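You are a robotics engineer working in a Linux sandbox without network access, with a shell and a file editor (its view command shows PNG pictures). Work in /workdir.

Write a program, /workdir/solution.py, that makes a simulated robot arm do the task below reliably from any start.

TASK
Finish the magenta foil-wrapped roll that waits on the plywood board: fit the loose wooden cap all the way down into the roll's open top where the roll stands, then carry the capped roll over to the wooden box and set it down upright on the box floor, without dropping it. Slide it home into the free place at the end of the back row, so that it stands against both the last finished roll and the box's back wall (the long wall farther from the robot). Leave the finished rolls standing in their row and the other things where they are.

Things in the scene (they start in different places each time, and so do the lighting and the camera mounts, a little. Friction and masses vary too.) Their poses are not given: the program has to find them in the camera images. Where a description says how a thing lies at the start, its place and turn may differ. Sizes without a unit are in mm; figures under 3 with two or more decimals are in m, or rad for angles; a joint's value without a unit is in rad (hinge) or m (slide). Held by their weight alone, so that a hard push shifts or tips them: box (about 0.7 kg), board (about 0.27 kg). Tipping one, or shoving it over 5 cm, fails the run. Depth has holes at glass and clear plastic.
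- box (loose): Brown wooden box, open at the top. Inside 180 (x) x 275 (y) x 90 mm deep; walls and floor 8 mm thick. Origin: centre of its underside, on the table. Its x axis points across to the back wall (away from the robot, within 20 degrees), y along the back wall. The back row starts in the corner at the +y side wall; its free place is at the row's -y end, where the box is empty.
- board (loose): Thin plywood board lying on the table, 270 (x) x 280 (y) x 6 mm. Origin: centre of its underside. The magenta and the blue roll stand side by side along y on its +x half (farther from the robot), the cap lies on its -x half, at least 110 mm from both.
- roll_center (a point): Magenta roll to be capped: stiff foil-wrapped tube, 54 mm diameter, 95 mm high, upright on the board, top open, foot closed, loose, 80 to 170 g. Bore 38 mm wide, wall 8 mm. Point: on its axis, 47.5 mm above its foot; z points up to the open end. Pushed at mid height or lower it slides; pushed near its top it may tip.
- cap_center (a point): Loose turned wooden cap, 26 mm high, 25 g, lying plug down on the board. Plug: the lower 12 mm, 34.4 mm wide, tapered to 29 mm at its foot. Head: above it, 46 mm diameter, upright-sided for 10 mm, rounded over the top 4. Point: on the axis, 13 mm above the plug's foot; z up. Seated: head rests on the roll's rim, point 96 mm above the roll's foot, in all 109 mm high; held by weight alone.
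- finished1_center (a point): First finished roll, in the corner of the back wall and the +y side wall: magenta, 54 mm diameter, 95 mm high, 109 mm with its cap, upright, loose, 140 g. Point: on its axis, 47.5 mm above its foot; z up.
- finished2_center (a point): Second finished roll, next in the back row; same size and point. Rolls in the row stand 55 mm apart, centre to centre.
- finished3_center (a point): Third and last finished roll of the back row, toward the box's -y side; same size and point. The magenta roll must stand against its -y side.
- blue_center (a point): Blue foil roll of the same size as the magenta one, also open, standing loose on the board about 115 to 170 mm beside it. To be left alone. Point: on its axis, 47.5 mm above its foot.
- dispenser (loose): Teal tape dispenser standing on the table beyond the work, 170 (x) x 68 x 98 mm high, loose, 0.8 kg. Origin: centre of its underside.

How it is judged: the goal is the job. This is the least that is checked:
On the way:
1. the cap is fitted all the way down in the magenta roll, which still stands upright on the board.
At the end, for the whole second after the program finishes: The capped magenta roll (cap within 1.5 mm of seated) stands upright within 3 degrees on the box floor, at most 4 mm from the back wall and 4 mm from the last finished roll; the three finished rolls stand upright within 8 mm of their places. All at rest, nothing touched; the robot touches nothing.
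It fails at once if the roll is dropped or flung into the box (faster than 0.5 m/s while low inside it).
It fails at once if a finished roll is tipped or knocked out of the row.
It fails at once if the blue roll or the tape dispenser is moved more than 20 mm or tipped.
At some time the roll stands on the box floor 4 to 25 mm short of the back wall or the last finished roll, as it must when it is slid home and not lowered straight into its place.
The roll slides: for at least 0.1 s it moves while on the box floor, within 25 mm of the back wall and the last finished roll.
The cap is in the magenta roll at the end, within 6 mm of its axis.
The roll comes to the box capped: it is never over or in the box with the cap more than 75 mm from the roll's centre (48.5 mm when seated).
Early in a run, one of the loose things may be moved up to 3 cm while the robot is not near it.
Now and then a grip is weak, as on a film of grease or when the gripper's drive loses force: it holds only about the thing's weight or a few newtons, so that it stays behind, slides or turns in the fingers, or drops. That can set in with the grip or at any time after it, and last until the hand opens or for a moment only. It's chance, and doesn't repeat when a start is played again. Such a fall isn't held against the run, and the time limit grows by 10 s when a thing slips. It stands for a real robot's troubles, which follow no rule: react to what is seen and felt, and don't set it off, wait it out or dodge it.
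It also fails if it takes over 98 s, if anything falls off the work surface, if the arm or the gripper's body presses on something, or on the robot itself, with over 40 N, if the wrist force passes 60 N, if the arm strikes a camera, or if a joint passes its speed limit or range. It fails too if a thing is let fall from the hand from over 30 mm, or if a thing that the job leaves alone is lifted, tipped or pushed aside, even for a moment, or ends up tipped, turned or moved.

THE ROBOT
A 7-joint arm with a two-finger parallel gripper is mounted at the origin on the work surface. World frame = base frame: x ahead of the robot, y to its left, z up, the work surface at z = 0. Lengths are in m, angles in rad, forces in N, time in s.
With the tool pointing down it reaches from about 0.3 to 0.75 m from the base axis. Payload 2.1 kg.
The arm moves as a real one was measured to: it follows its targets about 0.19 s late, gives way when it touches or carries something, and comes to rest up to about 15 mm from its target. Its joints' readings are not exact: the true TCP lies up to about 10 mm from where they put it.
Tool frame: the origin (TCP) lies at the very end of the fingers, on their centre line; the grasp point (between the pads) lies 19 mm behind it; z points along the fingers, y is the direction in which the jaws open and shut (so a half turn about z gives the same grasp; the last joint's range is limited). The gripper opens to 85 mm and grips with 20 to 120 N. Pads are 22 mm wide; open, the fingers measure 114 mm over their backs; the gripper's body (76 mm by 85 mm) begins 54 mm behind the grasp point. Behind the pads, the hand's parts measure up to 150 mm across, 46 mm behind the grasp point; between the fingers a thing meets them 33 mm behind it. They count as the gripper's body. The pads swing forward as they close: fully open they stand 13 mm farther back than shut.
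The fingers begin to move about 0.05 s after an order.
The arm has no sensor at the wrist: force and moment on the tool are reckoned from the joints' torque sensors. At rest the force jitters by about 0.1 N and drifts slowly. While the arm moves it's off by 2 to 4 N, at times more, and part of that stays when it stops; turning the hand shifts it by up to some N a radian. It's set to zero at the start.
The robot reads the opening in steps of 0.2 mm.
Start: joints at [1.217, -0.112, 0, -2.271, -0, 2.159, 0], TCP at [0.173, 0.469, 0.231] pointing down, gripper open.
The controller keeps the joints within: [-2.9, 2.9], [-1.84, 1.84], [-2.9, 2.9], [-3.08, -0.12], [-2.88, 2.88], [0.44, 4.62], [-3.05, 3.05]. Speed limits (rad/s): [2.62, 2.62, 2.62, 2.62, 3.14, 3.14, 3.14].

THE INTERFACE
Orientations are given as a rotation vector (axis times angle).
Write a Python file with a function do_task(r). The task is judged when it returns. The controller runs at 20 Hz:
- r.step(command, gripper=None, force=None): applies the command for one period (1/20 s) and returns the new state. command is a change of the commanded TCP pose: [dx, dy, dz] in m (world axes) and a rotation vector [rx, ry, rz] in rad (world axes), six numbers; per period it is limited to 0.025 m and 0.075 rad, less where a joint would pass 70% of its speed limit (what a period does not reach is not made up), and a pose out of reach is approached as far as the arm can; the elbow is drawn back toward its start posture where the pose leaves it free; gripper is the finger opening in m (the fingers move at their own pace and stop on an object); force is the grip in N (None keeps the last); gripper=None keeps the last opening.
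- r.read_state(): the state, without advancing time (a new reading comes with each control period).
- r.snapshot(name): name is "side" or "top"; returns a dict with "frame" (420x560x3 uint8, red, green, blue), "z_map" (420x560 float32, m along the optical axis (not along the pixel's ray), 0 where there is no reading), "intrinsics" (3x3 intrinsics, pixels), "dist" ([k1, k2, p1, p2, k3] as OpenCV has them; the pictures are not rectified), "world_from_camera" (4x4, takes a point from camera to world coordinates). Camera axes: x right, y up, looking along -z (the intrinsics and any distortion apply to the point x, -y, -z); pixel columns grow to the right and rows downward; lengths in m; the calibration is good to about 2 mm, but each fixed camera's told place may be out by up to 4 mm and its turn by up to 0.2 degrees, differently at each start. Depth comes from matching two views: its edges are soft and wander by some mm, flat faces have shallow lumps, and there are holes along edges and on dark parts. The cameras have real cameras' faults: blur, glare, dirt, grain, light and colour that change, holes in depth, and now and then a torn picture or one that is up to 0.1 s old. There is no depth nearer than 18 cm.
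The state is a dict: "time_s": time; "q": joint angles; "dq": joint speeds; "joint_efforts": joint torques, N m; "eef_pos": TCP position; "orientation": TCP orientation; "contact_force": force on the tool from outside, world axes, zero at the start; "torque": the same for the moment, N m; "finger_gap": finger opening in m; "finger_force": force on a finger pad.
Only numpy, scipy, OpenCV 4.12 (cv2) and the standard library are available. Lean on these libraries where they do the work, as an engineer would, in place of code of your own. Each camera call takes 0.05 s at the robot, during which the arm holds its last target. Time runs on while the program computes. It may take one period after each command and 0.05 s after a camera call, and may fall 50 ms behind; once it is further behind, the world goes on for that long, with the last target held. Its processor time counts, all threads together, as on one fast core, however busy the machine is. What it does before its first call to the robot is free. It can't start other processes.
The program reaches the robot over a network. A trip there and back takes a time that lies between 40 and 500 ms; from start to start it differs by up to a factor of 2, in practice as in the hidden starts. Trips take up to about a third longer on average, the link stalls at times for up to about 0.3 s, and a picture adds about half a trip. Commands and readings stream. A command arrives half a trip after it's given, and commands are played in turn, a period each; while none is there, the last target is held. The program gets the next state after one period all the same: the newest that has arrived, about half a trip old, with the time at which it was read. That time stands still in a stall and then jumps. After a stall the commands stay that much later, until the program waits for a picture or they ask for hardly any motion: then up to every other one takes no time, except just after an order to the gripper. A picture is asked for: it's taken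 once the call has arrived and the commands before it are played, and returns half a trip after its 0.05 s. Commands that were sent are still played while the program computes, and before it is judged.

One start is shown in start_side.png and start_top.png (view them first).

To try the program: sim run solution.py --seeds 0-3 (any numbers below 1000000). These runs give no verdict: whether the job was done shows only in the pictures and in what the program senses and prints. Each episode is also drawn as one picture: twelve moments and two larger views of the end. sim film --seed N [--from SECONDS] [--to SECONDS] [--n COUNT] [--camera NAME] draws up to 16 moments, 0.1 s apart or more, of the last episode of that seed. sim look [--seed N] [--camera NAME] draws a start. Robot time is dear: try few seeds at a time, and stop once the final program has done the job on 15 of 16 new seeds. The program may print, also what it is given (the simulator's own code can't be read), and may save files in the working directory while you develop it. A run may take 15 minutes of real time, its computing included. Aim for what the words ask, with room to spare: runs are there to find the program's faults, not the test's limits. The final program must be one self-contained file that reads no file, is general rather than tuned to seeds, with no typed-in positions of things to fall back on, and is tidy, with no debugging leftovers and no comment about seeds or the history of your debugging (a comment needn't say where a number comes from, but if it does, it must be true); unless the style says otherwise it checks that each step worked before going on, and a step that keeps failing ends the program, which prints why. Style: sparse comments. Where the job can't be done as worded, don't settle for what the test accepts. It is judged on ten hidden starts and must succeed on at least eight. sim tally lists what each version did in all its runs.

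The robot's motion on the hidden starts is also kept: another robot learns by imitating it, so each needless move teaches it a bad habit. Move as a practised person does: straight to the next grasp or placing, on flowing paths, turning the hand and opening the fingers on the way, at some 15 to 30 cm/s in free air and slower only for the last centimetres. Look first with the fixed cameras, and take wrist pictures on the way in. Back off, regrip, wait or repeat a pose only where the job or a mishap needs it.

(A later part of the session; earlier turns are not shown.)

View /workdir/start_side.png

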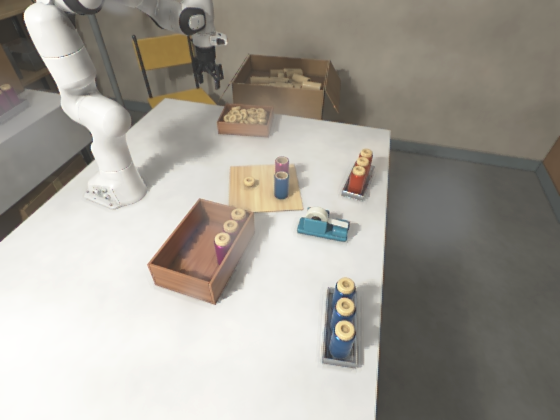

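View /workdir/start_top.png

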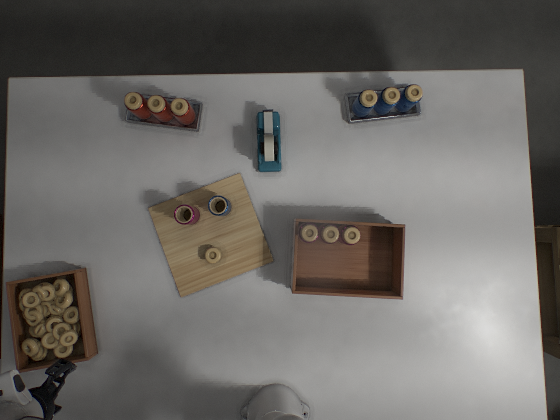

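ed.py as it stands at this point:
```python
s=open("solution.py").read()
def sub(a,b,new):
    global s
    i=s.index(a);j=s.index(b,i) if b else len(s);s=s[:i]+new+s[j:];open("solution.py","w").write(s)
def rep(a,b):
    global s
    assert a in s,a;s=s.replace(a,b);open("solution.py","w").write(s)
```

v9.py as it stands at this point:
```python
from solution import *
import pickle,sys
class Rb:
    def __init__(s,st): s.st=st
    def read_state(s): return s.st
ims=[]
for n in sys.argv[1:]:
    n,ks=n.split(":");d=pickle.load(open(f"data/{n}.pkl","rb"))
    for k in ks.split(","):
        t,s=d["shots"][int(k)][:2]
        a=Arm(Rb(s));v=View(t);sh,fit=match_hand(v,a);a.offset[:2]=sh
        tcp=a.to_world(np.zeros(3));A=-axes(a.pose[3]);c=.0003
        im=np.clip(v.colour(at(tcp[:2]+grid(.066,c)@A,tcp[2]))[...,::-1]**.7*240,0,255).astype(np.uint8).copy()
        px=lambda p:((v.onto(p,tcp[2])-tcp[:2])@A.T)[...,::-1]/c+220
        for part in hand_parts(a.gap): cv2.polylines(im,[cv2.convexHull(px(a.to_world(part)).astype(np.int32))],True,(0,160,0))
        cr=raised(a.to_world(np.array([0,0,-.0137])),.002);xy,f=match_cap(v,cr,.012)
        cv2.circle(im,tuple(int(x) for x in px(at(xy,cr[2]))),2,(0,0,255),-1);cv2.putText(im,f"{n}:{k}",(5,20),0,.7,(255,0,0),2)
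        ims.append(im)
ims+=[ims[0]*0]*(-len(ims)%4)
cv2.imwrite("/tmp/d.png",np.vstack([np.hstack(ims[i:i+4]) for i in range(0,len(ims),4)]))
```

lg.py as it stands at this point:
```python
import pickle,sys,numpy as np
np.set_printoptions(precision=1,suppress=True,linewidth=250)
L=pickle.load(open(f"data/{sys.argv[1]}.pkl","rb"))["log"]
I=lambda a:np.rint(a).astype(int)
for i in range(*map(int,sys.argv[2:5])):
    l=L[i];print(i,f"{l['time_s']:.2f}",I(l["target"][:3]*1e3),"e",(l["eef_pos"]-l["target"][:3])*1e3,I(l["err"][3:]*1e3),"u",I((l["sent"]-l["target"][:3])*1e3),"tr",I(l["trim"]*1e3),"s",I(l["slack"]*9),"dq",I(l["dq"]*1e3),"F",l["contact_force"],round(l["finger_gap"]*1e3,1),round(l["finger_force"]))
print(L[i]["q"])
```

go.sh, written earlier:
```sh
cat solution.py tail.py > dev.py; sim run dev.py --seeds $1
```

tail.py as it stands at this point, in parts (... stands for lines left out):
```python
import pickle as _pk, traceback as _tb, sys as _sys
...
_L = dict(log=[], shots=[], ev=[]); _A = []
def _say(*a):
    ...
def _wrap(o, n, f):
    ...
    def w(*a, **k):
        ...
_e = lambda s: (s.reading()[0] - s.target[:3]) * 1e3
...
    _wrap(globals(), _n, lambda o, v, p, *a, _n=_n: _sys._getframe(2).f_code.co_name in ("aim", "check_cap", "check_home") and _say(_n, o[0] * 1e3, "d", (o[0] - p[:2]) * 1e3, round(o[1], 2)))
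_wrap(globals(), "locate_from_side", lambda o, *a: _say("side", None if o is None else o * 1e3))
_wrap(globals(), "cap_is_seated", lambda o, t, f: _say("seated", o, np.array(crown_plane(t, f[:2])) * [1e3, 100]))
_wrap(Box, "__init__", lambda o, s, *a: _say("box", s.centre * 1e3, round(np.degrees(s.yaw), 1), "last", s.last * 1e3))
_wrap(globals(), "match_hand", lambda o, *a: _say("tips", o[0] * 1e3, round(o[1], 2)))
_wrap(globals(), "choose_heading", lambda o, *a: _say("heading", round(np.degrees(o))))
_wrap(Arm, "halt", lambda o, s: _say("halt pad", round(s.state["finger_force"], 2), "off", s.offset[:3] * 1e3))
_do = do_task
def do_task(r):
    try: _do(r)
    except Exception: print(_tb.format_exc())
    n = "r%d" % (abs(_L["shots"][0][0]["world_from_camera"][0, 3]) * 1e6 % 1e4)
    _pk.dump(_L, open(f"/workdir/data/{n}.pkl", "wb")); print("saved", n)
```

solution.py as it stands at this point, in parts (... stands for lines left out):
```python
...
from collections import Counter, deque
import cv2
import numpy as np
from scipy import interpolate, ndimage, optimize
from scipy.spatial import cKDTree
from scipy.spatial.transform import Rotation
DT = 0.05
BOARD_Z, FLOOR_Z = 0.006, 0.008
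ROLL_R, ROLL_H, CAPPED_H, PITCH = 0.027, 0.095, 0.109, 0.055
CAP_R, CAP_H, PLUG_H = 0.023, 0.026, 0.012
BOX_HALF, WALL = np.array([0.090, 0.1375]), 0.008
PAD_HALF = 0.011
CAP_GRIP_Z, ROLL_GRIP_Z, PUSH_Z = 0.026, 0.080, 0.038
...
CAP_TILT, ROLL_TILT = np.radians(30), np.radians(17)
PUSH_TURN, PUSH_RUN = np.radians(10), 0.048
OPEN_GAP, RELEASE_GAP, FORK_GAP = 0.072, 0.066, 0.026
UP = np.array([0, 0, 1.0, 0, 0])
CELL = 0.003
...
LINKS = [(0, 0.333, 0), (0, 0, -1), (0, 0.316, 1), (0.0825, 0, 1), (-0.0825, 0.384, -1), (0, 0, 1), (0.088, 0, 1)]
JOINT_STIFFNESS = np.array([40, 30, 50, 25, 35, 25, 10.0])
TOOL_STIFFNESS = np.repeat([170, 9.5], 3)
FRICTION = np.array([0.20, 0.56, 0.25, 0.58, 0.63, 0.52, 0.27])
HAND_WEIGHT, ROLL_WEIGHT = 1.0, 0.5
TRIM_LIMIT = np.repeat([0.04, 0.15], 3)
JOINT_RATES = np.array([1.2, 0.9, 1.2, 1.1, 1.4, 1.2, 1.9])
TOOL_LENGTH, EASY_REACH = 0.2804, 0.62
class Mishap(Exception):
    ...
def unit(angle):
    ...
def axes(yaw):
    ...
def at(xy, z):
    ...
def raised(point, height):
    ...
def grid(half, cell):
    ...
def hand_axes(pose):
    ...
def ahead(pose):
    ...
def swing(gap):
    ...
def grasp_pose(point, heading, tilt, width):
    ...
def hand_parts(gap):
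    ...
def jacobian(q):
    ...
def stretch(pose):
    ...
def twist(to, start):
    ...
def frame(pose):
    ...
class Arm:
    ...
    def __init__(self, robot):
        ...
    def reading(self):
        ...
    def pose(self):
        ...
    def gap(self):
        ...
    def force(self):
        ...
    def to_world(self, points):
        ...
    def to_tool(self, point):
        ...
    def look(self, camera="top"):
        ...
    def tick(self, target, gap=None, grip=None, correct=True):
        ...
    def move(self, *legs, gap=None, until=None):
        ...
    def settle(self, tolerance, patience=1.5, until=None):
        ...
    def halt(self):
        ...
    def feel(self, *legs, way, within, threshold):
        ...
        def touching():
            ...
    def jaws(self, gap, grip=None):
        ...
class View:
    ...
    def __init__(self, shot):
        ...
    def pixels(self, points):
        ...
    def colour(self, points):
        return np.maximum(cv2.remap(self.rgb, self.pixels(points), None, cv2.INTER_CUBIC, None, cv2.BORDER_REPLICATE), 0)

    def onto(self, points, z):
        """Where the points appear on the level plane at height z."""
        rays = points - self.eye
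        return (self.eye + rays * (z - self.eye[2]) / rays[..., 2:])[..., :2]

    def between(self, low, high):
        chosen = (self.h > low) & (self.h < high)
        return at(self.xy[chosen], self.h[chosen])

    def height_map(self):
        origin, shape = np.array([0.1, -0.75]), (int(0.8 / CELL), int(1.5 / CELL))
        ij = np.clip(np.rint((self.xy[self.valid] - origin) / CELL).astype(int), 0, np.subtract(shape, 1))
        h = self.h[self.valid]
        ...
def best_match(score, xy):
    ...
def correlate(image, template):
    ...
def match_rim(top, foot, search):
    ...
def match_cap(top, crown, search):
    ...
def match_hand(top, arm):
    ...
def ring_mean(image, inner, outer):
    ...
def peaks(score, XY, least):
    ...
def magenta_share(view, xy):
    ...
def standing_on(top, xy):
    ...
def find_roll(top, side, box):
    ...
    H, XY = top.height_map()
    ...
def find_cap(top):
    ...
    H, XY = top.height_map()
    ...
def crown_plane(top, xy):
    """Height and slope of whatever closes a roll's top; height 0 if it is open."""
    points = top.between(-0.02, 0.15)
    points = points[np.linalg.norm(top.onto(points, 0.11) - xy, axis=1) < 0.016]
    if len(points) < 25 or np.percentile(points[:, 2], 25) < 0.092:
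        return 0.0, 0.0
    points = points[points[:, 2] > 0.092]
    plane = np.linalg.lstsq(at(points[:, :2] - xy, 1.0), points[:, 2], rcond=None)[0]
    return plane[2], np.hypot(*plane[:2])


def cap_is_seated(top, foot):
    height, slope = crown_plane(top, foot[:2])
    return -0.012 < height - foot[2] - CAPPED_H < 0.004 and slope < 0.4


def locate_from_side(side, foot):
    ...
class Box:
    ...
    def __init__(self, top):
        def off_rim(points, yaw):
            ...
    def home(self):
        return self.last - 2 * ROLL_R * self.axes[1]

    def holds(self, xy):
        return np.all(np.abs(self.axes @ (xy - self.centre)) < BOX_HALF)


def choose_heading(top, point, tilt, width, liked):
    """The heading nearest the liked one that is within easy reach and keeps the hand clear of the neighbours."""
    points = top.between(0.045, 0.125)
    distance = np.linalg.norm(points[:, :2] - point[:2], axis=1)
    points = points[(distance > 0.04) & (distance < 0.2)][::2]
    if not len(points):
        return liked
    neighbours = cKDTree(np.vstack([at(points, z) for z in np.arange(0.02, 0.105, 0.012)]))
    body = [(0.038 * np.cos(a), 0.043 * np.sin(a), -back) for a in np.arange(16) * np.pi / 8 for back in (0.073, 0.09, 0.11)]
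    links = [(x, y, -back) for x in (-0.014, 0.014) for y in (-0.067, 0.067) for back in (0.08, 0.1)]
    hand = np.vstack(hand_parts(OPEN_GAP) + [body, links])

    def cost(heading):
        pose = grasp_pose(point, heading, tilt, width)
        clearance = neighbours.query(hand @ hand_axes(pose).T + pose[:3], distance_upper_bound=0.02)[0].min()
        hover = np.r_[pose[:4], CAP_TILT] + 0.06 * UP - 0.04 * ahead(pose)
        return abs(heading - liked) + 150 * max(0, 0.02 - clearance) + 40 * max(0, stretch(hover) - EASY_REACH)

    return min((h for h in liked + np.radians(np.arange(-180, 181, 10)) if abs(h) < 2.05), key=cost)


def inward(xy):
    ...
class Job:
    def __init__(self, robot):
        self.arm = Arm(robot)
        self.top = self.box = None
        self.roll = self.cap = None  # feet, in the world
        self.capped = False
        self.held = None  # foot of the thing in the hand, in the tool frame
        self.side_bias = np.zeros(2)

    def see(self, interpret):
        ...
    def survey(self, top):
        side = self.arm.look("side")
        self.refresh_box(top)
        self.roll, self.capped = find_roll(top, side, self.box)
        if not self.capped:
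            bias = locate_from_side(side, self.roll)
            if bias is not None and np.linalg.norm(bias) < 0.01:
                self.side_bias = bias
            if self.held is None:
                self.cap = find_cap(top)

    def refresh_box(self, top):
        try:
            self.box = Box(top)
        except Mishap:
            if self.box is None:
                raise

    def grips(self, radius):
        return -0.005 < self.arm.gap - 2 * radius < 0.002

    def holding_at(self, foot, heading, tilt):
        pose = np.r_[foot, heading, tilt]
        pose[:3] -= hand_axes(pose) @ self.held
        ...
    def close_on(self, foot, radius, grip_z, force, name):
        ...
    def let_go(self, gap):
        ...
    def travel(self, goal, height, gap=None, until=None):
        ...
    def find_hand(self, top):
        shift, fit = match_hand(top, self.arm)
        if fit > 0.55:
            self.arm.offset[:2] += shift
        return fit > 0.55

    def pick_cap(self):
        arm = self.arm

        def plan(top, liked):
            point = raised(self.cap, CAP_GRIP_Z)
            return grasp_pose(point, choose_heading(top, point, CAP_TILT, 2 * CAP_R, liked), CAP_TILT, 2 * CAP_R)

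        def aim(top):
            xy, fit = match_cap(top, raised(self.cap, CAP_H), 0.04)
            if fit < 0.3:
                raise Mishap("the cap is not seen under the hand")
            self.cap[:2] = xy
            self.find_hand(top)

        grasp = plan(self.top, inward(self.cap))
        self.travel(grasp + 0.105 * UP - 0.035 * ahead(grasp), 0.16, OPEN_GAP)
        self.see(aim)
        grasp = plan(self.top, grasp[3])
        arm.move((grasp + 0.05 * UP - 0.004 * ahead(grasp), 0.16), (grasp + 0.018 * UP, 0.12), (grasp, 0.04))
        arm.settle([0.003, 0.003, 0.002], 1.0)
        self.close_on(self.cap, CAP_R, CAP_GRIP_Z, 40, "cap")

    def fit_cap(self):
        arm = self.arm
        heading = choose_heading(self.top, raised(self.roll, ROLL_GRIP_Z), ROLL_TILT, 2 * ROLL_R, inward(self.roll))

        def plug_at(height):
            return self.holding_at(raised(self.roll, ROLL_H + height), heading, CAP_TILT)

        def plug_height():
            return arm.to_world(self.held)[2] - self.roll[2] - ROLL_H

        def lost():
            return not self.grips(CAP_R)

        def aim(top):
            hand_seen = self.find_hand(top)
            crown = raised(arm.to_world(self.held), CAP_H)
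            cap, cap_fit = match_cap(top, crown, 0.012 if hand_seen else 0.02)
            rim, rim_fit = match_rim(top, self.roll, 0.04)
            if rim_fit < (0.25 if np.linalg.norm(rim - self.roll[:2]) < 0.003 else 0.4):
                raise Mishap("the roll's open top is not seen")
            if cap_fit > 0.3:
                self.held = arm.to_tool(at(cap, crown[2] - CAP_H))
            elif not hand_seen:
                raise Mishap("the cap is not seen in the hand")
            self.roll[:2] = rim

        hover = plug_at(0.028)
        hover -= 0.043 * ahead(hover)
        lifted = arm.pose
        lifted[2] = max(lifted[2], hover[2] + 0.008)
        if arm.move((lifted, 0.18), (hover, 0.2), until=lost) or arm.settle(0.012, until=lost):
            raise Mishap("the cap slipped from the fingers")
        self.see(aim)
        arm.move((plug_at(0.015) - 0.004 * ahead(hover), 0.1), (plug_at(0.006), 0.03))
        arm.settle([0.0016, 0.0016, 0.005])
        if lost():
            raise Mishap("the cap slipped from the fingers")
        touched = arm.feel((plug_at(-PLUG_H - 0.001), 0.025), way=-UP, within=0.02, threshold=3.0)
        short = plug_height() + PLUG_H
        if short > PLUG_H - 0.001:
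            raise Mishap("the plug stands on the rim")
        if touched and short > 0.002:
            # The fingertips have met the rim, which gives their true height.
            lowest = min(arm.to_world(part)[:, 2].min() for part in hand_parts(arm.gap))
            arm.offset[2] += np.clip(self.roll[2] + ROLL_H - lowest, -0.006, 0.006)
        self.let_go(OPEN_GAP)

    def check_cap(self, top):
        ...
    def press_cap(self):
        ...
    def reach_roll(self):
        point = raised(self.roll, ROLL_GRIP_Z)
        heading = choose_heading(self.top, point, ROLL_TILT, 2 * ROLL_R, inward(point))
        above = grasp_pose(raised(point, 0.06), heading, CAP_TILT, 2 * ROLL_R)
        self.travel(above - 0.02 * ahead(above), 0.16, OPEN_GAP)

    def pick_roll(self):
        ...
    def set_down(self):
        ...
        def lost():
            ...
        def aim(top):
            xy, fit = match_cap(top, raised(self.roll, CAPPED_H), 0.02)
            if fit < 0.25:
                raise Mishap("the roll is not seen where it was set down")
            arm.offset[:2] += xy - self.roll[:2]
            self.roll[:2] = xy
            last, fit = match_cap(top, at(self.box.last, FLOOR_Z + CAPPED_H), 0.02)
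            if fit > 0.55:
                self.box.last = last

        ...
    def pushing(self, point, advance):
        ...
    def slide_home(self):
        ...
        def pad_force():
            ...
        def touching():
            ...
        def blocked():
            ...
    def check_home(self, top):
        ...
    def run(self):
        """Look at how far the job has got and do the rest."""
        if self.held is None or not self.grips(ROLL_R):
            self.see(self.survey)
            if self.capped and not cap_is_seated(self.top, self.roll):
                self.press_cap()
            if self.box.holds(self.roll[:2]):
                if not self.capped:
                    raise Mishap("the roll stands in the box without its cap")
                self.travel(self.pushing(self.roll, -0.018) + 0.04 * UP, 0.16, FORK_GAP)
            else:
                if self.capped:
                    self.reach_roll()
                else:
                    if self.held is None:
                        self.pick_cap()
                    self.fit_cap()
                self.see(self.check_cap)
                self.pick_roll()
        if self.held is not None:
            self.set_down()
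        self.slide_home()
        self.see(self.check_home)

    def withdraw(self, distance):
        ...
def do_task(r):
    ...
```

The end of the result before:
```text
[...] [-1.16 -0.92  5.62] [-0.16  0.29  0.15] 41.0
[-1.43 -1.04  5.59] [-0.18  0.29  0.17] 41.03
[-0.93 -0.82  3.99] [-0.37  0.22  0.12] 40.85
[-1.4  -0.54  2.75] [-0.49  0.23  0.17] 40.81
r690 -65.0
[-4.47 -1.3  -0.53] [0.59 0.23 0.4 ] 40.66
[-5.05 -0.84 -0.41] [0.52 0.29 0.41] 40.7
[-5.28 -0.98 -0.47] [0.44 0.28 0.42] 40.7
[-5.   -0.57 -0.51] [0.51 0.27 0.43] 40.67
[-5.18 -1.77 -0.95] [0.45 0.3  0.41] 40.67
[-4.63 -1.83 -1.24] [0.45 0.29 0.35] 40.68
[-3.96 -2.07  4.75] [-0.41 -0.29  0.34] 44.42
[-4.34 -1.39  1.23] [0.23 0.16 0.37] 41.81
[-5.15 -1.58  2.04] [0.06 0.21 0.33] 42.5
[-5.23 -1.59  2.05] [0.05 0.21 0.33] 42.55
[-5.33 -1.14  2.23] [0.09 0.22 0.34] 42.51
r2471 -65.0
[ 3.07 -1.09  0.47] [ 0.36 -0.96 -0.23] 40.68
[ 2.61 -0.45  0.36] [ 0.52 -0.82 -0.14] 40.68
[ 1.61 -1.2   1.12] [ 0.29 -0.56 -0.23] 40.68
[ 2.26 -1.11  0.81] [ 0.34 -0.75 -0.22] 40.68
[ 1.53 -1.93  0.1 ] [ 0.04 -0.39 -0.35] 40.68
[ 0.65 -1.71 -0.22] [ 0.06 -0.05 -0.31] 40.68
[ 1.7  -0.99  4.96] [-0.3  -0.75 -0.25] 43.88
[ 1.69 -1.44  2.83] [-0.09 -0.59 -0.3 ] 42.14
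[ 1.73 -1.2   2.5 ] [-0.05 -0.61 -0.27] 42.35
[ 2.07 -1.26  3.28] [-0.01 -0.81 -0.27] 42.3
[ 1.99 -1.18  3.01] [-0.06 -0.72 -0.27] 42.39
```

```bash
cd /workdir; python3 - <<'E'
from ed import *
rep('''    def between(self, low, high):
        chosen = (self.h > low) & (self.h < high)
''','''    def between(self, low, high, fringe=3):
        """Points in a band of heights, leaving out a fringe of pixels round the robot."""
        robot = cv2.dilate((self.h > 0.138).astype(np.uint8), np.ones((2 * fringe + 1,) * 2))
        chosen = (self.h > low) & (self.h < high) & (robot == 0)
''')
rep("top.between(-0.02, 0.15)","top.between(-0.02, 0.138)")
rep("slope < 0.4","slope < 0.5")
rep("def choose_heading(top, point, tilt, width, liked):","def choose_heading(points, point, tilt, width, liked, margin=0.018):")
rep("    points = top.between(0.045, 0.125)\n","")
rep("distance_upper_bound=0.02)","distance_upper_bound=margin)");rep("max(0, 0.02 - clearance)","max(0, margin - clearance)")
rep("distance > 0.04)","distance > 0.045)")
rep("self.top = self.box = None","self.top = self.box = self.clutter = None")
rep('''        if not self.capped:
            bias''','''        if self.clutter is None:
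            points = top.between(0.045, 0.125, fringe=10)[:, :2]
            self.clutter = points[np.linalg.norm(points - self.roll[:2], axis=1) > 0.045]
        if not self.capped:
            bias''')
rep("    def grips(",'''    def obstacles(self):
        """Where tall things stand: as seen now, and as seen at first, before the arm hid any."""
        roll = self.roll[:2] + ROLL_R * unit(np.linspace(0, 2 * np.pi, 48)).T
        return np.vstack([self.clutter, self.top.between(0.045, 0.11, fringe=14)[:, :2], roll])

    def grips(''')
sub("        def plan(top, liked)","        def aim",'''        def plan(liked, margin):
            point = raised(self.cap, CAP_GRIP_Z)
            heading = choose_heading(self.obstacles(), point, CAP_TILT, 2 * CAP_R, liked, margin)
            return grasp_pose(point, heading, CAP_TILT, 2 * CAP_R)

''')
rep("plan(self.top, inward(self.cap))","plan(inward(self.cap), 0.018)");rep("plan(self.top, grasp[3])","plan(grasp[3], 0.009)")
rep("choose_heading(self.top,","choose_heading(self.obstacles(),")
rep("grasp + 0.105 * UP","grasp + 0.115 * UP")
rep("fit > 0.55:\n            self.arm.offset","fit > 0.6:\n            self.arm.offset");rep("return fit > 0.55","return fit > 0.6")
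rep('''            if cap_fit > 0.3:
                self.held''','''            if cap_fit > 0.3:
                if hand_seen and np.linalg.norm(cap - crown[:2]) < 0.006:
                    cap = (cap + crown[:2]) / 2
                self.held''')
sub("        arm.move((plug_at(0.015)","        if touched and short",'''        approach = [(plug_at(0.015) - 0.004 * ahead(hover), 0.1)]
        for nudge in np.outer([0, 0.004, -0.004], ahead(hover)):
            arm.move(*approach, (plug_at(0.007) + nudge, 0.03))
            arm.settle([0.0016, 0.0016, 0.005])
            if lost():
                raise Mishap("the cap slipped from the fingers")
            touched = arm.feel((plug_at(-PLUG_H - 0.001) + nudge, 0.025), way=-UP, within=0.02, threshold=3.0)
            short = plug_height() + PLUG_H
            if short < PLUG_H - 0.001:
                break
            approach = [(arm.pose + 0.004 * UP, 0.03)]
        else:
            raise Mishap("the plug stands on the rim")
''')
rep("above - 0.02 * ahead(above)","above - 0.03 * ahead(above)")
t=open("tail.py").read()
t=t.replace("_do = do_task",'''_feel = Arm.feel
def _f2(s, *a, **k):
    if k["within"] == 0.02 and LOOK2: match_hand(s.look(), s)
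    return _feel(s, *a, **k)
Arm.feel = _f2; LOOK2 = True
_do = do_task''').replace('    n = "r%d"','''    ff = np.array([[l["finger_force"], l["finger_gap"]] for l in _L["log"]]); dg = np.abs(np.diff(ff[:, 1], prepend=0)) + np.abs(np.diff(ff[:, 1], append=0))
    print("weak", np.where((ff[:, 0] < 35) & (ff[:, 1] > .04) & (ff[:, 1] < .056) & (dg < .001))[0])
    n = "r%d"''')
open("tail.py","w").write(t)
import pickle,numpy as np
L=pickle.load(open("data/r2471.pkl","rb"))["log"];print([round(l["finger_force"]) for l in L[250:380:2]])
E
sed -i 's/sim run dev.py --seeds $1/sim run dev.py --seeds $1 | tee -a all.log | grep -v "settle\\|halt pad [0-9][0-9]\\|drawn"/' go.sh;  sh go.sh 7; sh go.sh 11-16
```

```text
[0, 0, 58, 58, 38, 27, 27, 27, 27, 27, 27, 27, 27, 27, 27, 27, 27, 27, 27, 27, 27, 27, 27, 27, 27, 27, 27, 27, 27, 27, 27, 27, 27, 27, 27, 27, 27, 27, 27, 27, 27, 27, 27, 27, 27, 27, 27, 27, 27, 27, 27, 27, 27, 27, 27, 27, 27, 27, 27, 27, 27, 27, 3, 0, 0]
seed 7: ran (29.76 s, 0.55 s of it while the program computed)
  peaks (forces smoothed over 0.04 s; joint_speed as a share of its limit): {'wrist_N': 6.9, 'joint_speed': 0.46}
  printed:
    0.3s #0 box [ 434.4 -184.5] -9.5 last [ 496.7 -196.3]
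    0.3s #0 side [-1.   8.4]
    0.3s #0 heading -65
    3.8s #56 match_cap [456.9 192.5] d [ 0.  -0.1] 0.8
    3.8s #56 tips [-9.6 -2.2] 0.88
    3.8s #56 heading -65
    6.1s #102 jaws 43.7 41 off [-9.6 -2.2  0. ]
    6.1s #102 heading -45
    9.2s #160 tips [-0.2 -1.1] 0.81
    9.2s #160 match_cap [543.2 432.2] d [-1.5 -1.3] 0.4
    9.2s #160 match_rim [573.4 405.6] d [ 0.  -0.1] 0.68
    10.7s #186 tips [-0.4  0.5] 0.8
    12.1s #215 feel True from goal [ 1.6 -0.8  5.5] F [-1.7 -2.7  3.7]
    12.7s #227 jaws 71.4 0 off [-9.8 -3.3 -4. ]
    13.2s #227 tips [0.5 2.7] 0.81
    13.2s #227 box [ 434.8 -184. ] -9.4 last [ 496.7 -196.4]
    13.2s #227 match_cap [573.1 403.2] d [-0.3 -2.4] 0.65
    13.2s #227 seated True [108.   23.1]
    15.2s #265 jaws 52.4 59 off [-9.3 -0.6 -4. ]
    19.6s #350 side [ 0.1 13.6]
    21.7s #391 feel True from goal [1.3 1.7 8.9] F [-1.9 -0.6  4.7]
    22.0s #397 jaws 66.0 0 off [-8.2  4.5 -4.9]
    23.7s #426 match_cap [ 448.8 -247.3] d [7.2 1.2] 0.9
    23.7s #426 match_cap [ 496.7 -196.4] d [-0.1 -0. ] 0.89
    23.9s #430 jaws 27.0 0 off [-1.   5.8 -4.9]
    28.3s #513 box [ 433.6 -184.1] -9.6 last [ 496.7 -196.3]
    28.3s #513 match_cap [ 489.7 -249.3] d [2.  0.3] 0.89
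    28.3s #513 seated True [113.1  12.2]
    Done: -1.9 mm off the row's line, -0.6 mm from the last finished roll.
    weak []
    saved r1338
1 run
seed 11: ran (42.52 s, 1.31 s of it while the program computed)
  peaks (forces smoothed over 0.04 s; joint_speed as a share of its limit): {'wrist_N': 5.64, 'joint_speed': 0.6}
  printed:
    0.3s #0 box [572.2 292.2] -15.8 last [633.8 274.3]
    0.3s #0 side [ 4.3 -1. ]
    0.3s #0 heading 65
    4.5s #66 match_cap [421.6 -25.7] d [-0.   0.1] 0.72
    4.5s #66 tips [-10.9   0.7] 0.85
    4.5s #66 heading 65
    7.3s #121 jaws 43.9 41 off [-10.9   0.7   0. ]
    7.3s #121 heading 65
    10.0s #171 tips [4.6 2.8] 0.74
    10.0s #171 match_cap [ 530.8 -143. ] d [-0.7 -1.4] 0.46
    10.0s #171 match_rim [ 543.3 -107.7] d [-0.1 -0.3] 0.58
    11.8s #201 tips [-1.5 -1. ] 0.69
    13.7s #240 feel False from goal [1.2 0.4 1.9] F [-1.1 -1.9 -0.1]
    14.2s #249 jaws 71.4 0 off [-6.3  3.6  0. ]
    14.5s #249 tips [-1.7 -1.7] 0.83
    14.5s #249 box [571.9 292.5] -15.9 last [633.8 274.7]
    14.5s #249 match_cap [ 542.5 -109. ] d [-0.8 -1.3] 0.31
    14.5s #249 seated False [0. 0.]
    14.8s #249 tips [0.6 0.4] 0.86
    14.8s #249 box [571.8 293.1] -15.5 last [633.7 274.7]
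    14.8s #249 match_cap [ 544.6 -106.1] d [1.3 1.6] 0.33
    14.8s #249 seated False [115.7  73.8]
    Trying again: the cap is not seated.
    15.1s #254 jaws 68.5 0 off [-7.4  2.3  0. ]
    17.2s #284 box [572.1 293.3] -15.7 last [634.  274.8]
    17.2s #284 seated True [108.3  30.4]
    17.2s #284 heading 65
    18.7s #304 tips [-2.5  1.5] 0.86
    18.7s #304 box [572.2 292.6] -15.7 last [633.7 274.9]
    18.7s #304 match_cap [ 542.2 -109.1] d [0.1 0. ] 0.75
    18.7s #304 seated True [109.1  20.7]
    21.6s #359 jaws 52.4 58 off [-10.    3.9   0. ]
    25.1s #424 side [ 1.1 -8.2]
    27.1s #465 feel True from goal [ 0.3 -0.8 10. ] F [-4.1  0.3  4.1]
    27.4s #471 jaws 65.6 0 off [-13.2  -3.4  -2. ]
    29.2s #499 match_cap [570.2 225.2] d [-1.5 -1.7] 0.64
    29.2s #499 match_cap [633.6 274.2] d [-0.1 -0.6] 0.7
    29.3s #502 jaws 29.0 0 off [-14.7  -5.1  -2. ]
    32.1s #558 halt pad 1.32 off [-11.4  -5.4  -2. ]
    33.8s #586 box [570.7 293.7] -15.8 last [634.7 275.6]
    33.8s #586 match_cap [617.7 223.1] d [-2.3 -0.5] 0.74
    33.8s #586 seated True [108.3  15.7]
    34.1s #586 box [570.9 293.6] -15.8 last [634.7 275.6]
    34.1s #586 match_cap [617.8 223.2] d [-2.2 -0.5] 0.71
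    34.1s #586 seated True [111.2  10.6]
    Trying again: the roll stands short of its place.
    35.9s #609 box [571.4 292.8] -15.6 last [634.8 275.8]
    35.9s #609 seated True [106.9  35. ]
    39.3s #673 halt pad 1.36 off [-13.8  -5.2  -2. ]
    41.0s #701 box [571.5 293. ] -15.3 last [636.4 276.4]
    41.0s #701 match_cap [619.9 222.9] d [-2.2 -1.4] 0.77
    41.0s #701 seated True [108.5  12. ]
    Done: 1.8 mm off the row's line, 2.0 mm from the last finished roll.
    weak [123 124 125 126 127 128 129 130 131 132 133 134 135 136 137 138 139 140 141 142 143 144 145 146 147 148 149 150 151 152 153 154 155 156 157 158 159 160 161 162 163 164
     165 166 167 168 169 170 171 172 173 174 175 176 177 178 179 180 181 182 183 184 185 186 187 188 189 190 191 192 193 194 195 196 197 198 199 200 201 202 203 204 205 206
     207 208 209 210 211 212 213 214 215 216 217 218 219 220 221 222 223 224 225 226 227 228 229 230 231 232 233 234 235 236 237 238 239 240 241 242 243]
    saved r9642
seed 12: ran (28.33 s, 0.54 s of it while the program computed)
  peaks (forces smoothed over 0.04 s; joint_speed as a share of its limit): {'wrist_N': 5.96, 'joint_speed': 0.47}
  printed:
    0.3s #0 box [ 509.1 -259.7] -10.8 last [ 569.5 -275.9]
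    0.3s #0 side [-8.   4.7]
    0.3s #0 heading -65
    3.9s #57 match_cap [442.3 196.4] d [-0.  -0.1] 0.84
    3.9s #57 tips [-10.3   2.4] 0.9
    3.9s #57 heading -65
    6.3s #104 jaws 43.9 41 off [-10.3   2.4   0. ]
    6.3s #104 heading -65
    8.9s #151 tips [-0.6  2.6] 0.76
    8.9s #151 match_cap [586.9 252.5] d [0.9 1.7] 0.34
    8.9s #151 match_rim [603.9 209.5] d [-0. -0.] 0.71
    10.4s #177 tips [0.2 0.8] 0.71
    11.5s #199 feel True from goal [0.2 0.1 4.8] F [0.6 1.2 4.9]
    11.9s #206 jaws 70.0 0 off [-10.9   5.   -3.3]
    12.1s #206 tips [1.6 1.1] 0.81
    12.1s #206 box [ 510.2 -259.7] -10.8 last [ 569.5 -275.8]
    12.1s #206 match_cap [602.2 207.8] d [-1.7 -1.7] 0.57
    12.1s #206 seated True [110.2  18.9]
    14.2s #246 jaws 52.4 61 off [-9.3  6.1 -3.3]
    18.3s #323 side [ 1.9 10.2]
    20.3s #364 feel True from goal [0.5 1.2 8.4] F [-1.3  2.2  3.6]
    20.6s #370 jaws 65.8 0 off [ 0.6 11.6 -3.7]
    22.2s #397 match_cap [ 505.4 -324. ] d [-6.4  3.1] 0.66
    22.2s #397 match_cap [ 570.7 -275.8] d [1.2 0.1] 0.65
    22.3s #400 jaws 29.0 0 off [-5.8 14.7 -3.7]
    26.9s #487 box [ 509.6 -259.8] -11.0 last [ 571.1 -275.4]
    26.9s #487 match_cap [ 559.3 -330.2] d [-1.5 -1.7] 0.86
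    26.9s #487 seated True [111.5   2.3]
    Done: 1.1 mm off the row's line, 2.0 mm from the last finished roll.
    weak []
    saved r1123
seed 13: ran (31.1 s, 0.54 s of it while the program computed)
  peaks (forces smoothed over 0.04 s; joint_speed as a share of its limit): {'wrist_N': 7.53, 'joint_speed': 0.47}
  printed:
    0.5s #0 box [ 497.6 -241.8] -8.2 last [ 559.  -254.5]
    0.5s #0 side [-8.3 -1.9]
    0.5s #0 heading -65
    4.0s #57 match_cap [477.8  76.5] d [-0.1 -0.1] 0.81
    4.0s #57 tips [-4.5  5.2] 0.88
    4.0s #57 heading -65
    6.5s #107 jaws 43.7 41 off [-4.5  5.2  0. ]
    6.5s #107 heading -65
    9.8s #165 tips [1.  2.1] 0.75
    9.8s #165 match_cap [664.5 218.3] d [-3.4 -1.7] 0.35
    9.8s #165 match_rim [684.2 179.8] d [ 0.1 -0.1] 0.7
    11.5s #192 tips [-0.9  0.6] 0.72
    12.7s #215 feel True from goal [ 0.6 -1.   6.4] F [5.  2.4 1.5]
    13.2s #225 jaws 71.6 0 off [-3.5  7.3 -4.1]
    13.5s #225 tips [1.3 1.7] 0.79
    13.5s #225 box [ 497.4 -242.6] -8.2 last [ 559.  -254.6]
    13.5s #225 match_cap [682.7 179.3] d [-1.6 -0.5] 0.62
    13.5s #225 seated True [108.2  11.4]
    15.7s #268 jaws 52.6 58 off [-2.2  8.9 -4.1]
    20.0s #345 side [-2.7  1.1]
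    22.2s #391 feel True from goal [0.8 1.5 7.7] F [1.2 3.2 4.8]
    22.8s #401 jaws 64.4 0 off [ 3.3 11.9 -3.8]
    24.9s #433 match_cap [ 504.9 -308.7] d [ 0.7 -0.6] 0.84
    24.9s #433 match_cap [ 558.6 -254.4] d [-0.4  0.2] 0.83
    29.6s #520 box [ 497.2 -243. ] -8.4 last [ 559.  -254.5]
    29.6s #520 match_cap [ 552.9 -307.8] d [1.8 0.2] 0.85
    29.6s #520 seated True [111.9  28.8]
    Done: -1.8 mm off the row's line, -0.4 mm from the last finished roll.
    weak []
    saved r6676
seed 14: ran (32.22 s, 0.55 s of it while the program computed)
  peaks (forces smoothed over 0.04 s; joint_speed as a share of its limit): {'wrist_N': 7.53, 'joint_speed': 0.51}
  printed:
    0.5s #0 box [ 546.5 -287.7] 12.5 last [ 607.8 -277.7]
    0.5s #0 side [ 1.8 -7.8]
    0.5s #0 heading -65
    4.5s #65 match_cap [505.2 148.7] d [-0.1 -0.1] 0.87
    4.5s #65 tips [-11.7   4.6] 0.9
    4.5s #65 heading -65
    7.0s #116 jaws 43.9 41 off [-11.7   4.6   0. ]
    7.0s #116 heading -65
    10.0s #167 tips [-0.2  1.5] 0.8
    10.0s #167 match_cap [621.4 261.8] d [-2.8 -2.2] 0.44
    10.0s #167 match_rim [641.7 224.1] d [ 0. -0.] 0.69
    11.7s #194 tips [-0.4  0.7] 0.75
    12.8s #216 feel True from goal [ 0.  -0.6  5.7] F [-0.6  2.1  4.3]
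    13.3s #225 jaws 70.0 0 off [-11.8   6.1  -3.7]
    13.6s #225 tips [0.2 1.6] 0.79
    13.6s #225 box [ 546.4 -287.8] 12.4 last [ 607.8 -277.7]
    13.6s #225 match_cap [640.9 223.9] d [-0.8 -0.3] 0.71
    13.6s #225 seated True [109.5  27.1]
    15.8s #268 jaws 52.9 58 off [-11.6   7.7  -3.7]
    20.6s #351 side [9.2 5.4]
    23.5s #409 feel False from goal [1.3 2.1 4.4] F [-0.8  2.1  3.4]
    23.9s #416 jaws 65.1 0 off [-4.2 20.9 -0. ]
    25.7s #445 match_cap [ 570.4 -359.7] d [ -6.  -13.5] 0.7
    25.7s #445 match_cap [ 607.1 -275.9] d [-0.7  1.8] 0.61
    28.8s #507 halt pad 0.95 off [-4. 10. -0.]
    30.7s #535 box [ 545.6 -287.2] 12.5 last [ 608.3 -276.4]
    30.7s #535 match_cap [ 619.  -330.5] d [-1.  -1.4] 0.88
    30.7s #535 seated True [111.6  19.1]
    Done: 1.3 mm off the row's line, 1.2 mm from the last finished roll.
    weak [117 118 119 120 121 122 123 124 125 126 127 128 129 130 131 132 133 134 135 136 137 138 139 140 141 142 143 144 145 146 147 148 149 150 151 152 153 154 155 156 157 158
     159 160 161 162 163 164 165 166 167 168 169 170 171 172 173 174 175 176 177 178 179 180 181 182 183 184 185 186 187 188 189 190 191 192 193 194 195 196 197 198 199 200
     201 202 203 204 205 206 207 208 209 210 211 212 213 214 215 216 217 218 219]
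    saved r3038
seed 15: ran (30.6 s, 0.5 s of it while the program computed)
  peaks (forces smoothed over 0.04 s; joint_speed as a share of its limit): {'wrist_N': 7.97, 'joint_speed': 0.53}
  printed:
    0.4s #0 box [591.6 173.5] -15.3 last [651.6 155.1]
    0.4s #0 side [-1.1  2.9]
    0.4s #0 heading 65
    5.6s #93 match_cap [ 459.9 -233.8] d [ 0. -0.] 0.84
    5.6s #93 tips [0.1 5.9] 0.93
    5.6s #93 heading 65
    8.5s #150 jaws 43.7 41 off [0.1 5.9 0. ]
    8.5s #150 heading 55
    11.6s #204 tips [-1.8 -0.3] 0.8
    11.6s #204 match_cap [ 607.8 -321.6] d [0.6 3.6] 0.5
    11.6s #204 match_rim [ 633.7 -289.7] d [-0.1  0.3] 0.52
    13.1s #229 tips [-1.  -1.2] 0.75
    14.4s #255 feel False from goal [0.4 0.  0.3] F [-0.  -0.3  3. ]
    14.8s #263 jaws 71.8 0 off [-1.7  5.6  0. ]
    15.1s #263 tips [-1.4 -1.1] 0.85
    15.1s #263 box [592.  173.7] -15.5 last [652.  155.5]
    15.1s #263 match_cap [ 632.9 -288.4] d [-0.8  1.2] 0.53
    15.1s #263 seated True [107.6  12. ]
    17.2s #305 jaws 52.6 58 off [-3.2  4.6  0. ]
    20.6s #370 side [-8.7  7.1]
    22.6s #408 feel True from goal [-0.8 -0.9 11. ] F [-0.1 -1.3  3.5]
    22.9s #414 jaws 66.0 0 off [-10.7   8.8  -3. ]
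    24.7s #442 match_cap [583.2  98.5] d [-5.9 -8.8] 0.84
    24.7s #442 match_cap [652.1 155.4] d [ 0.1 -0.1] 0.8
    24.9s #446 jaws 26.3 0 off [-16.6  -0.   -3. ]
    27.5s #498 halt pad 1.09 off [-12.   -0.5  -3. ]
    29.2s #526 box [591.9 173.8] -15.2 last [653.  156.4]
    29.2s #526 match_cap [637.6 103.4] d [-1.2 -0.9] 0.85
    29.2s #526 seated True [111.5  12.7]
    Done: 0.9 mm off the row's line, 1.1 mm from the last finished roll.
    weak [152 153 154 155 156 157 158 159 160 161 162 163 164 165 166 167 168 169 170 171 172 173 174 175 176 177 178 179 180 181 182 183 184 185 186 187 188 189 190 191 192 193
     194 195 196 197 198 199 200 201 202 203 204 205 206 207 208 209 210 211 212 213 214 215 216 217 218 219 220 221 222 223 224 225 226 227 228 229 230 231 232 233 234 235
     236 237 238 239 240 241 242 243 244 245 246 247 248 249 250 251 252 253 254 255 256 257]
    saved r7911
seed 16: ran (32.54 s, 0.5 s of it while the program computed)
  peaks (forces smoothed over 0.04 s; joint_speed as a share of its limit): {'wrist_N': 6.6, 'joint_speed': 0.49}
  printed:
    0.5s #0 box [ 437.3 -301.8] -5.3 last [ 499.  -310.5]
    0.5s #0 side [ 3.1 -1.5]
    0.5s #0 heading -65
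    4.4s #65 match_cap [365.5 277.4] d [-0.2 -0.2] 0.78
    4.4s #65 tips [-13.4  -4.2] 0.86
    4.4s #65 heading -65
    6.8s #114 jaws 43.7 41 off [-13.4  -4.2   0. ]
    6.8s #114 heading -65
    9.7s #163 tips [0.2 1.9] 0.76
    9.7s #163 match_cap [490.1 362.6] d [-3.1  1. ] 0.37
    9.7s #163 match_rim [510.8 320.8] d [ 0.  -0.1] 0.63
    11.5s #194 tips [-0.2  0.8] 0.77
    13.5s #233 feel False from goal [-0.  -0.4  4.1] F [-1.4  2.9  3. ]
    13.9s #242 jaws 70.9 0 off [-13.1  -2.3   0. ]
    14.3s #242 tips [0. 0.] 0.86
    14.3s #242 box [ 437.3 -302.1] -5.3 last [ 499.1 -310.6]
    14.3s #242 match_cap [508.8 318.7] d [-2.  -2.2] 0.68
    14.3s #242 seated True [110.6  15.7]
    16.8s #292 jaws 52.6 59 off [-13.1  -2.3   0. ]
    22.1s #386 side [ 8.4 11. ]
    24.2s #429 feel True from goal [-0.1  1.4  7.2] F [-3.5  1.4  2.5]
    24.6s #436 jaws 65.6 0 off [-7.8 10.2  0.8]
    26.4s #466 match_cap [ 446.6 -367.9] d [ 0.7 -1.2] 0.66
    26.4s #466 match_cap [ 500.8 -309.5] d [1.7 1.1] 0.46
    31.1s #552 box [ 436.4 -302.8] -5.7 last [ 499.5 -310.6]
    31.1s #552 match_cap [ 494.9 -366.2] d [ 0.9 -1.9] 0.85
    31.1s #552 seated True [114.7   8.5]
    Done: -1.1 mm off the row's line, 1.8 mm from the last finished roll.
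    weak []
    saved r2552
6 run
```

```bash
cd /workdir; cat > v14.py <<'E'
from solution import *
import pickle,glob
np.set_printoptions(precision=1,suppress=True,linewidth=250)
for n in "r2471 r229 r1338 r2062 r690 r8317 r9642 r1123 r6676 r3038 r7911 r2552".split():
    L=pickle.load(open(f"data/{n}.pkl","rb"))["log"]
    i=next(i for i,l in enumerate(L) if l["finger_force"]>45 and l["finger_gap"]>.05)
    j=max(i for i,l in enumerate(L) if l["finger_force"]>.1)
    f=lambda l:axes(np.arctan2(l["eef_pos"][1],l["eef_pos"][0]))@l["off"][:2]*1e3
    k=max(i for i,l in enumerate(L) if l["finger_force"]>15)
    print(n,f(L[i]),f(L[j]),"rot res",f(L[j])-f(L[i]),"side res",f(L[j])-f(L[k]),"rot err at set down",L[k-6]["err"][3:]*1e3, "maxdev",np.abs([l["eef_pos"][:2]-l["target"][:2] for l in L[k-28:k]]).max(0)*1e3)
E
python3 v14.py; python3 v9.py r9642:3,4,5,8 r3038:6 r7911:6 r2552:6 r1123:6; python3 lg.py r3038 356 446 4 | cut -c1-210
```

View /tmp/d.png

```text
r2471 [-6.9  6.3] [-10.6   3.6] rot res [-3.7 -2.7] side res [3.1 1. ] rot err at set down [-2.  -5.1 -2.6] maxdev [4.9 4.1]
r229 [-6.   2.4] [-5.3 -0.7] rot res [ 0.6 -3.1] side res [10.4 -8.6] rot err at set down [ 5.6 -2.2  5.3] maxdev [4.6 3.5]
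r1338 [-8.   4.8] [-3.5  4.7] rot res [ 4.5 -0.1] side res [5.9 4.7] rot err at set down [-2.  -4.6 -3.3] maxdev [3.9 6.8]
r2062 [-3.4 -2.4] [-9.4 -2.3] rot res [-6.   0.1] side res [ 5.1 -2.9] rot err at set down [1.4 3.7 2.2] maxdev [4.5 1.3]
r690 [-0.7  7. ] [-5.7  9.3] rot res [-5.   2.3] side res [ 0.3 -1.4] rot err at set down [-2.3 -9.8 -2.9] maxdev [4.5 3.1]
r8317 [-3.4  3.5] [-10.9   0.7] rot res [-7.4 -2.8] side res [ 2. -2.] rot err at set down [-0.4 -5.1  0.9] maxdev [7.1 1.4]
r9642 [-10.5   1.8] [-14.7   0.2] rot res [-4.2 -1.7] side res [-1.2 -1.5] rot err at set down [ 2.3 -5.4  1.7] maxdev [4.3 2.8]
r1123 [-7.   8.7] [-11.1  10.3] rot res [-4.2  1.6] side res [-5.2  0.2] rot err at set down [-1.9 -7.7 -3. ] maxdev [4.1 4.3]
r6676 [-0.   9.2] [-3.  11.4] rot res [-3.   2.2] side res [ 0.6 -0.4] rot err at set down [ 0.5  0.9 -2.8] maxdev [3.7 4.4]
r3038 [-8.6 10.9] [-8.5  6.6] rot res [ 0.1 -4.3] side res [ 6.2 -8.8] rot err at set down [-3.9  0.6 -0.5] maxdev [3.1 2.5]
r7911 [-4.8  2.8] [-11.9   1.6] rot res [-7.1 -1.2] side res [-2.7 -8.8] rot err at set down [-0.8 -4.4  2.3] maxdev [5.  3.3]
r2552 [-12.4   4.9] [-9.7  4. ] rot res [ 2.7 -0.9] side res [2.8 1.1] rot err at set down [-3.5 -6.6 -2. ] maxdev [4.7 4.2]
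356 20.88 [ 585 -363  197] e [ 5.1 10.4 15.9] [-3 -1 -3] u [ 1 -1  0] tr [ 0  1 -1  6  2  4] s [-9  9 -1 -9  9  9 -9] dq [-1  1  4  1 -2  2  2] F [-0.2  1.9 -1.6] 52.9 36
360 21.10 [ 582 -368  171] e [ 6.7 14.3 38.6] [-5 -2 -2] u [ 1 -1  0] tr [-1  0 -1  6  2  4] s [-9  9  9 -9  9  9 -9] dq [-84  47  42 -34  -1  58 -49] F [ 0.9  1.7 -0.4] 52.9 36
364 21.32 [ 582 -368  142] e [-1.1  4.  49.7] [-4 -5  0] u [ 1 -1  0] tr [-1  0 -1  5  2  4] s [-9  9  9 -9  9  9 -9] dq [-114  152   43  -93    1  204 -130] F [ 0.2  0.5 -1.8] 52.9 36
368 21.51 [ 582 -368  112] e [-5.1 -1.  52.5] [ -1 -11   1] u [1 0 0] tr [ 0  1 -1  5  2  4] s [-9  9  9 -9  9  9 -9] dq [-47 196  67 -93  41 275 -93] F [ 0.5 -0.4 -1.4] 52.9 36
372 21.70 [ 582 -368   98] e [-4.4  0.6 38.6] [ -1 -12   0] u [1 0 0] tr [ 0  1 -1  5  2  4] s [-9  9  9 -9  9  9 -9] dq [-26 219  71 -79  45 293 -77] F [ 0.7  0.3 -0.5] 52.9 36
376 21.89 [ 582 -368   91] e [-4.1  2.  18. ] [ -2 -13  -2] u [ 1 -1  0] tr [ 0  1 -1  5  2  4] s [-9  9  9 -9  2  9 -9] dq [-41 203  62 -30  24 217 -64] F [ 0.9  1.3 -0.6] 52.9 36
380 22.09 [ 582 -368   84] e [-4.2  1.6  7.9] [ -2 -15  -2] u [ 4 -3  1] tr [ 0  0 -1  5  1  4] s [-9  9  9  4 -5  9 -9] dq [-32  83  37   1   0  87 -24] F [-0.5  0.9 -3.1] 52.9 36
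384 22.30 [ 582 -368   77] e [-3.5  1.4  9.7] [ -1 -13  -3] u [ 7 -4  1] tr [ 1  0 -1  5 -1  3] s [-9  9  9  9  8  9 -9] dq [ -7  34  19  -1  -2  47 -15] F [-0.3  0.5 -0.8] 52.9 36
388 22.50 [ 582 -368   71] e [-2.3  2.1 11.3] [  1 -11  -4] u [ 7 -4  1] tr [ 1  0 -1  5 -2  3] s [-9  9  9  9  8  9 -9] dq [-42  57  57   1   0  65  -4] F [-0.5  0.8 -0.9] 52.9 36
392 22.72 [ 582 -368   69] e [-1.4  2.1  5.5] [-2 -9 -2] u [ 7 -4  1] tr [ 2  0 -1  5 -2  3] s [-9  9  9  9 -8  9  3] dq [-60  34  78  21   0  41  -1] F [0.3 2.1 2.3] 52.9 37
396 22.91 [ 582 -368   69] e [0.1 2.4 4.9] [-4 -3 -1] u [ 4 -3  0] tr [ 1 -1 -2  5 -3  3] s [-9  9  9 -1 -9  9  2] dq [ 1  4  2  3  2  9 -2] F [-0.6  1.9  2.3] 52.9 36
400 23.06 [ 582 -368   69] e [0.3 2.4 4.9] [-3 -3 -1] u [ 2 -2 -2] tr [ 1 -1 -3  5 -2  3] s [-9  9  9 -9 -2  9 -9] dq [-2  1 -1  0  2 -1  0] F [-0.9  1.9  2.6] 52.9 36
404 23.30 [ 582 -368   69] e [0.9 2.4 4.6] [-3 -2 -1] u [ 1 -2 -3] tr [ 1 -1 -4  4 -2  3] s [-9  9  9 -9 -1  9 -9] dq [-29  10  33  -1  -2  18  -1] F [-1.1  1.7  3.2] 52.9 36
408 23.51 [ 582 -368   69] e [1.3 2.1 4.4] [-5  2  0] u [ 1 -2 -3] tr [ 0 -1 -4  4 -2  3] s [-9  9  9 -9 -9  9  0] dq [-49   3  44   2   2  12  -3] F [-0.8  2.1  3.4] 52.9 36
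412 23.69 [ 582 -368   69] e [1.3 1.8 4.4] [-6  4  1] u [ 1 -2 -5] tr [ 0 -1 -4  4 -2  3] s [-9  9  9 -9 -9  9  9] dq [ 0  0  3  1 -9  0 -2] F [-0.6  2.4  3.6] 52.9 36
416 23.91 [ 581 -369   69] e [0.8 1.7 0.4] [-5  3  0] u [ 0 -1 -4] tr [ 0 -1 -4  4 -2  3] s [-9  6  9 -9 -9  9  9] dq [ 0 66  1  0 -4 43  2] F [-0.5  0.2 -0.3] 66.0 0
420 24.07 [ 572 -372   70] e [ 9.3  5.3 -5. ] [-5 -1  2] u [-2  0  3] tr [ 0 -2 -3  3 -2  3] s [-9 -9  9 -9  2 -1 -7] dq [  0  32   2  -2 -11  23   1] F [ 0.3  1.3 -0.6] 66.0 0
424 24.30 [ 554 -379   71] e [27.4 11.7 -7.2] [-4 -2  1] u [-3  1  5] tr [ 0 -2 -2  3 -2  3] s [-9 -9  9 -9  9 -9 -9] dq [-38  -1  25   1  -5   1   1] F [ 0.2  1.1 -0.9] 66.0 0
428 24.51 [ 537 -385   72] e [38.1 12.  -7. ] [-6  2  4] u [-2 -1  5] tr [ 0 -2 -1  3 -2  3] s [-9 -9  9 -9  5  3 -9] dq [-197  -72   70  -97    3    1 -126] F [ 0.6  1.  -0.5] 66.0 0
432 24.72 [ 534 -386   72] e [21.9  0.6 -4.8] [-5  3  5] u [-2 -1  4] tr [ 0 -1 -1  3 -2  3] s [-9 -9  9 -9 -9  9 -1] dq [-189 -138   23 -183   -2   -3 -165] F [-0.6  1.5 -0.7] 66.0 0
436 24.91 [ 534 -386   72] e [ 4.9 -6.1 -3. ] [-1 -2  3] u [-1  0  5] tr [ 0 -1  0  3 -2  4] s [-9 -9  9 -9 -9  9  9] dq [ -65 -106    3 -146    2   20  -83] F [-0.8  0.9 -0.7] 66.0 0
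440 25.07 [ 534 -386   72] e [ 0.9 -4.6 -1.8] [ 1 -4  2] u [-1  2  5] tr [-1  1  0  3 -2  4] s [-9 -9  9 -9  7  9  9] dq [  0 -44  18 -58   0  13   0] F [ 0.2  1.3 -0.7] 66.0 0
444 25.32 [ 534 -386   72] e [ 0.6 -1.9 -1.2] [ 1 -4 -1] u [-1  3  5] tr [-1  1  0  3 -2  4] s [-9 -9  9 -9  9  9  4] dq [  0 -11   8 -30   0  19  -1] F [-0.3  0.8 -0.7] 66.0 0
[-0.8  0.5  0.1 -1.9  0.3  2.5 -1.4]
```

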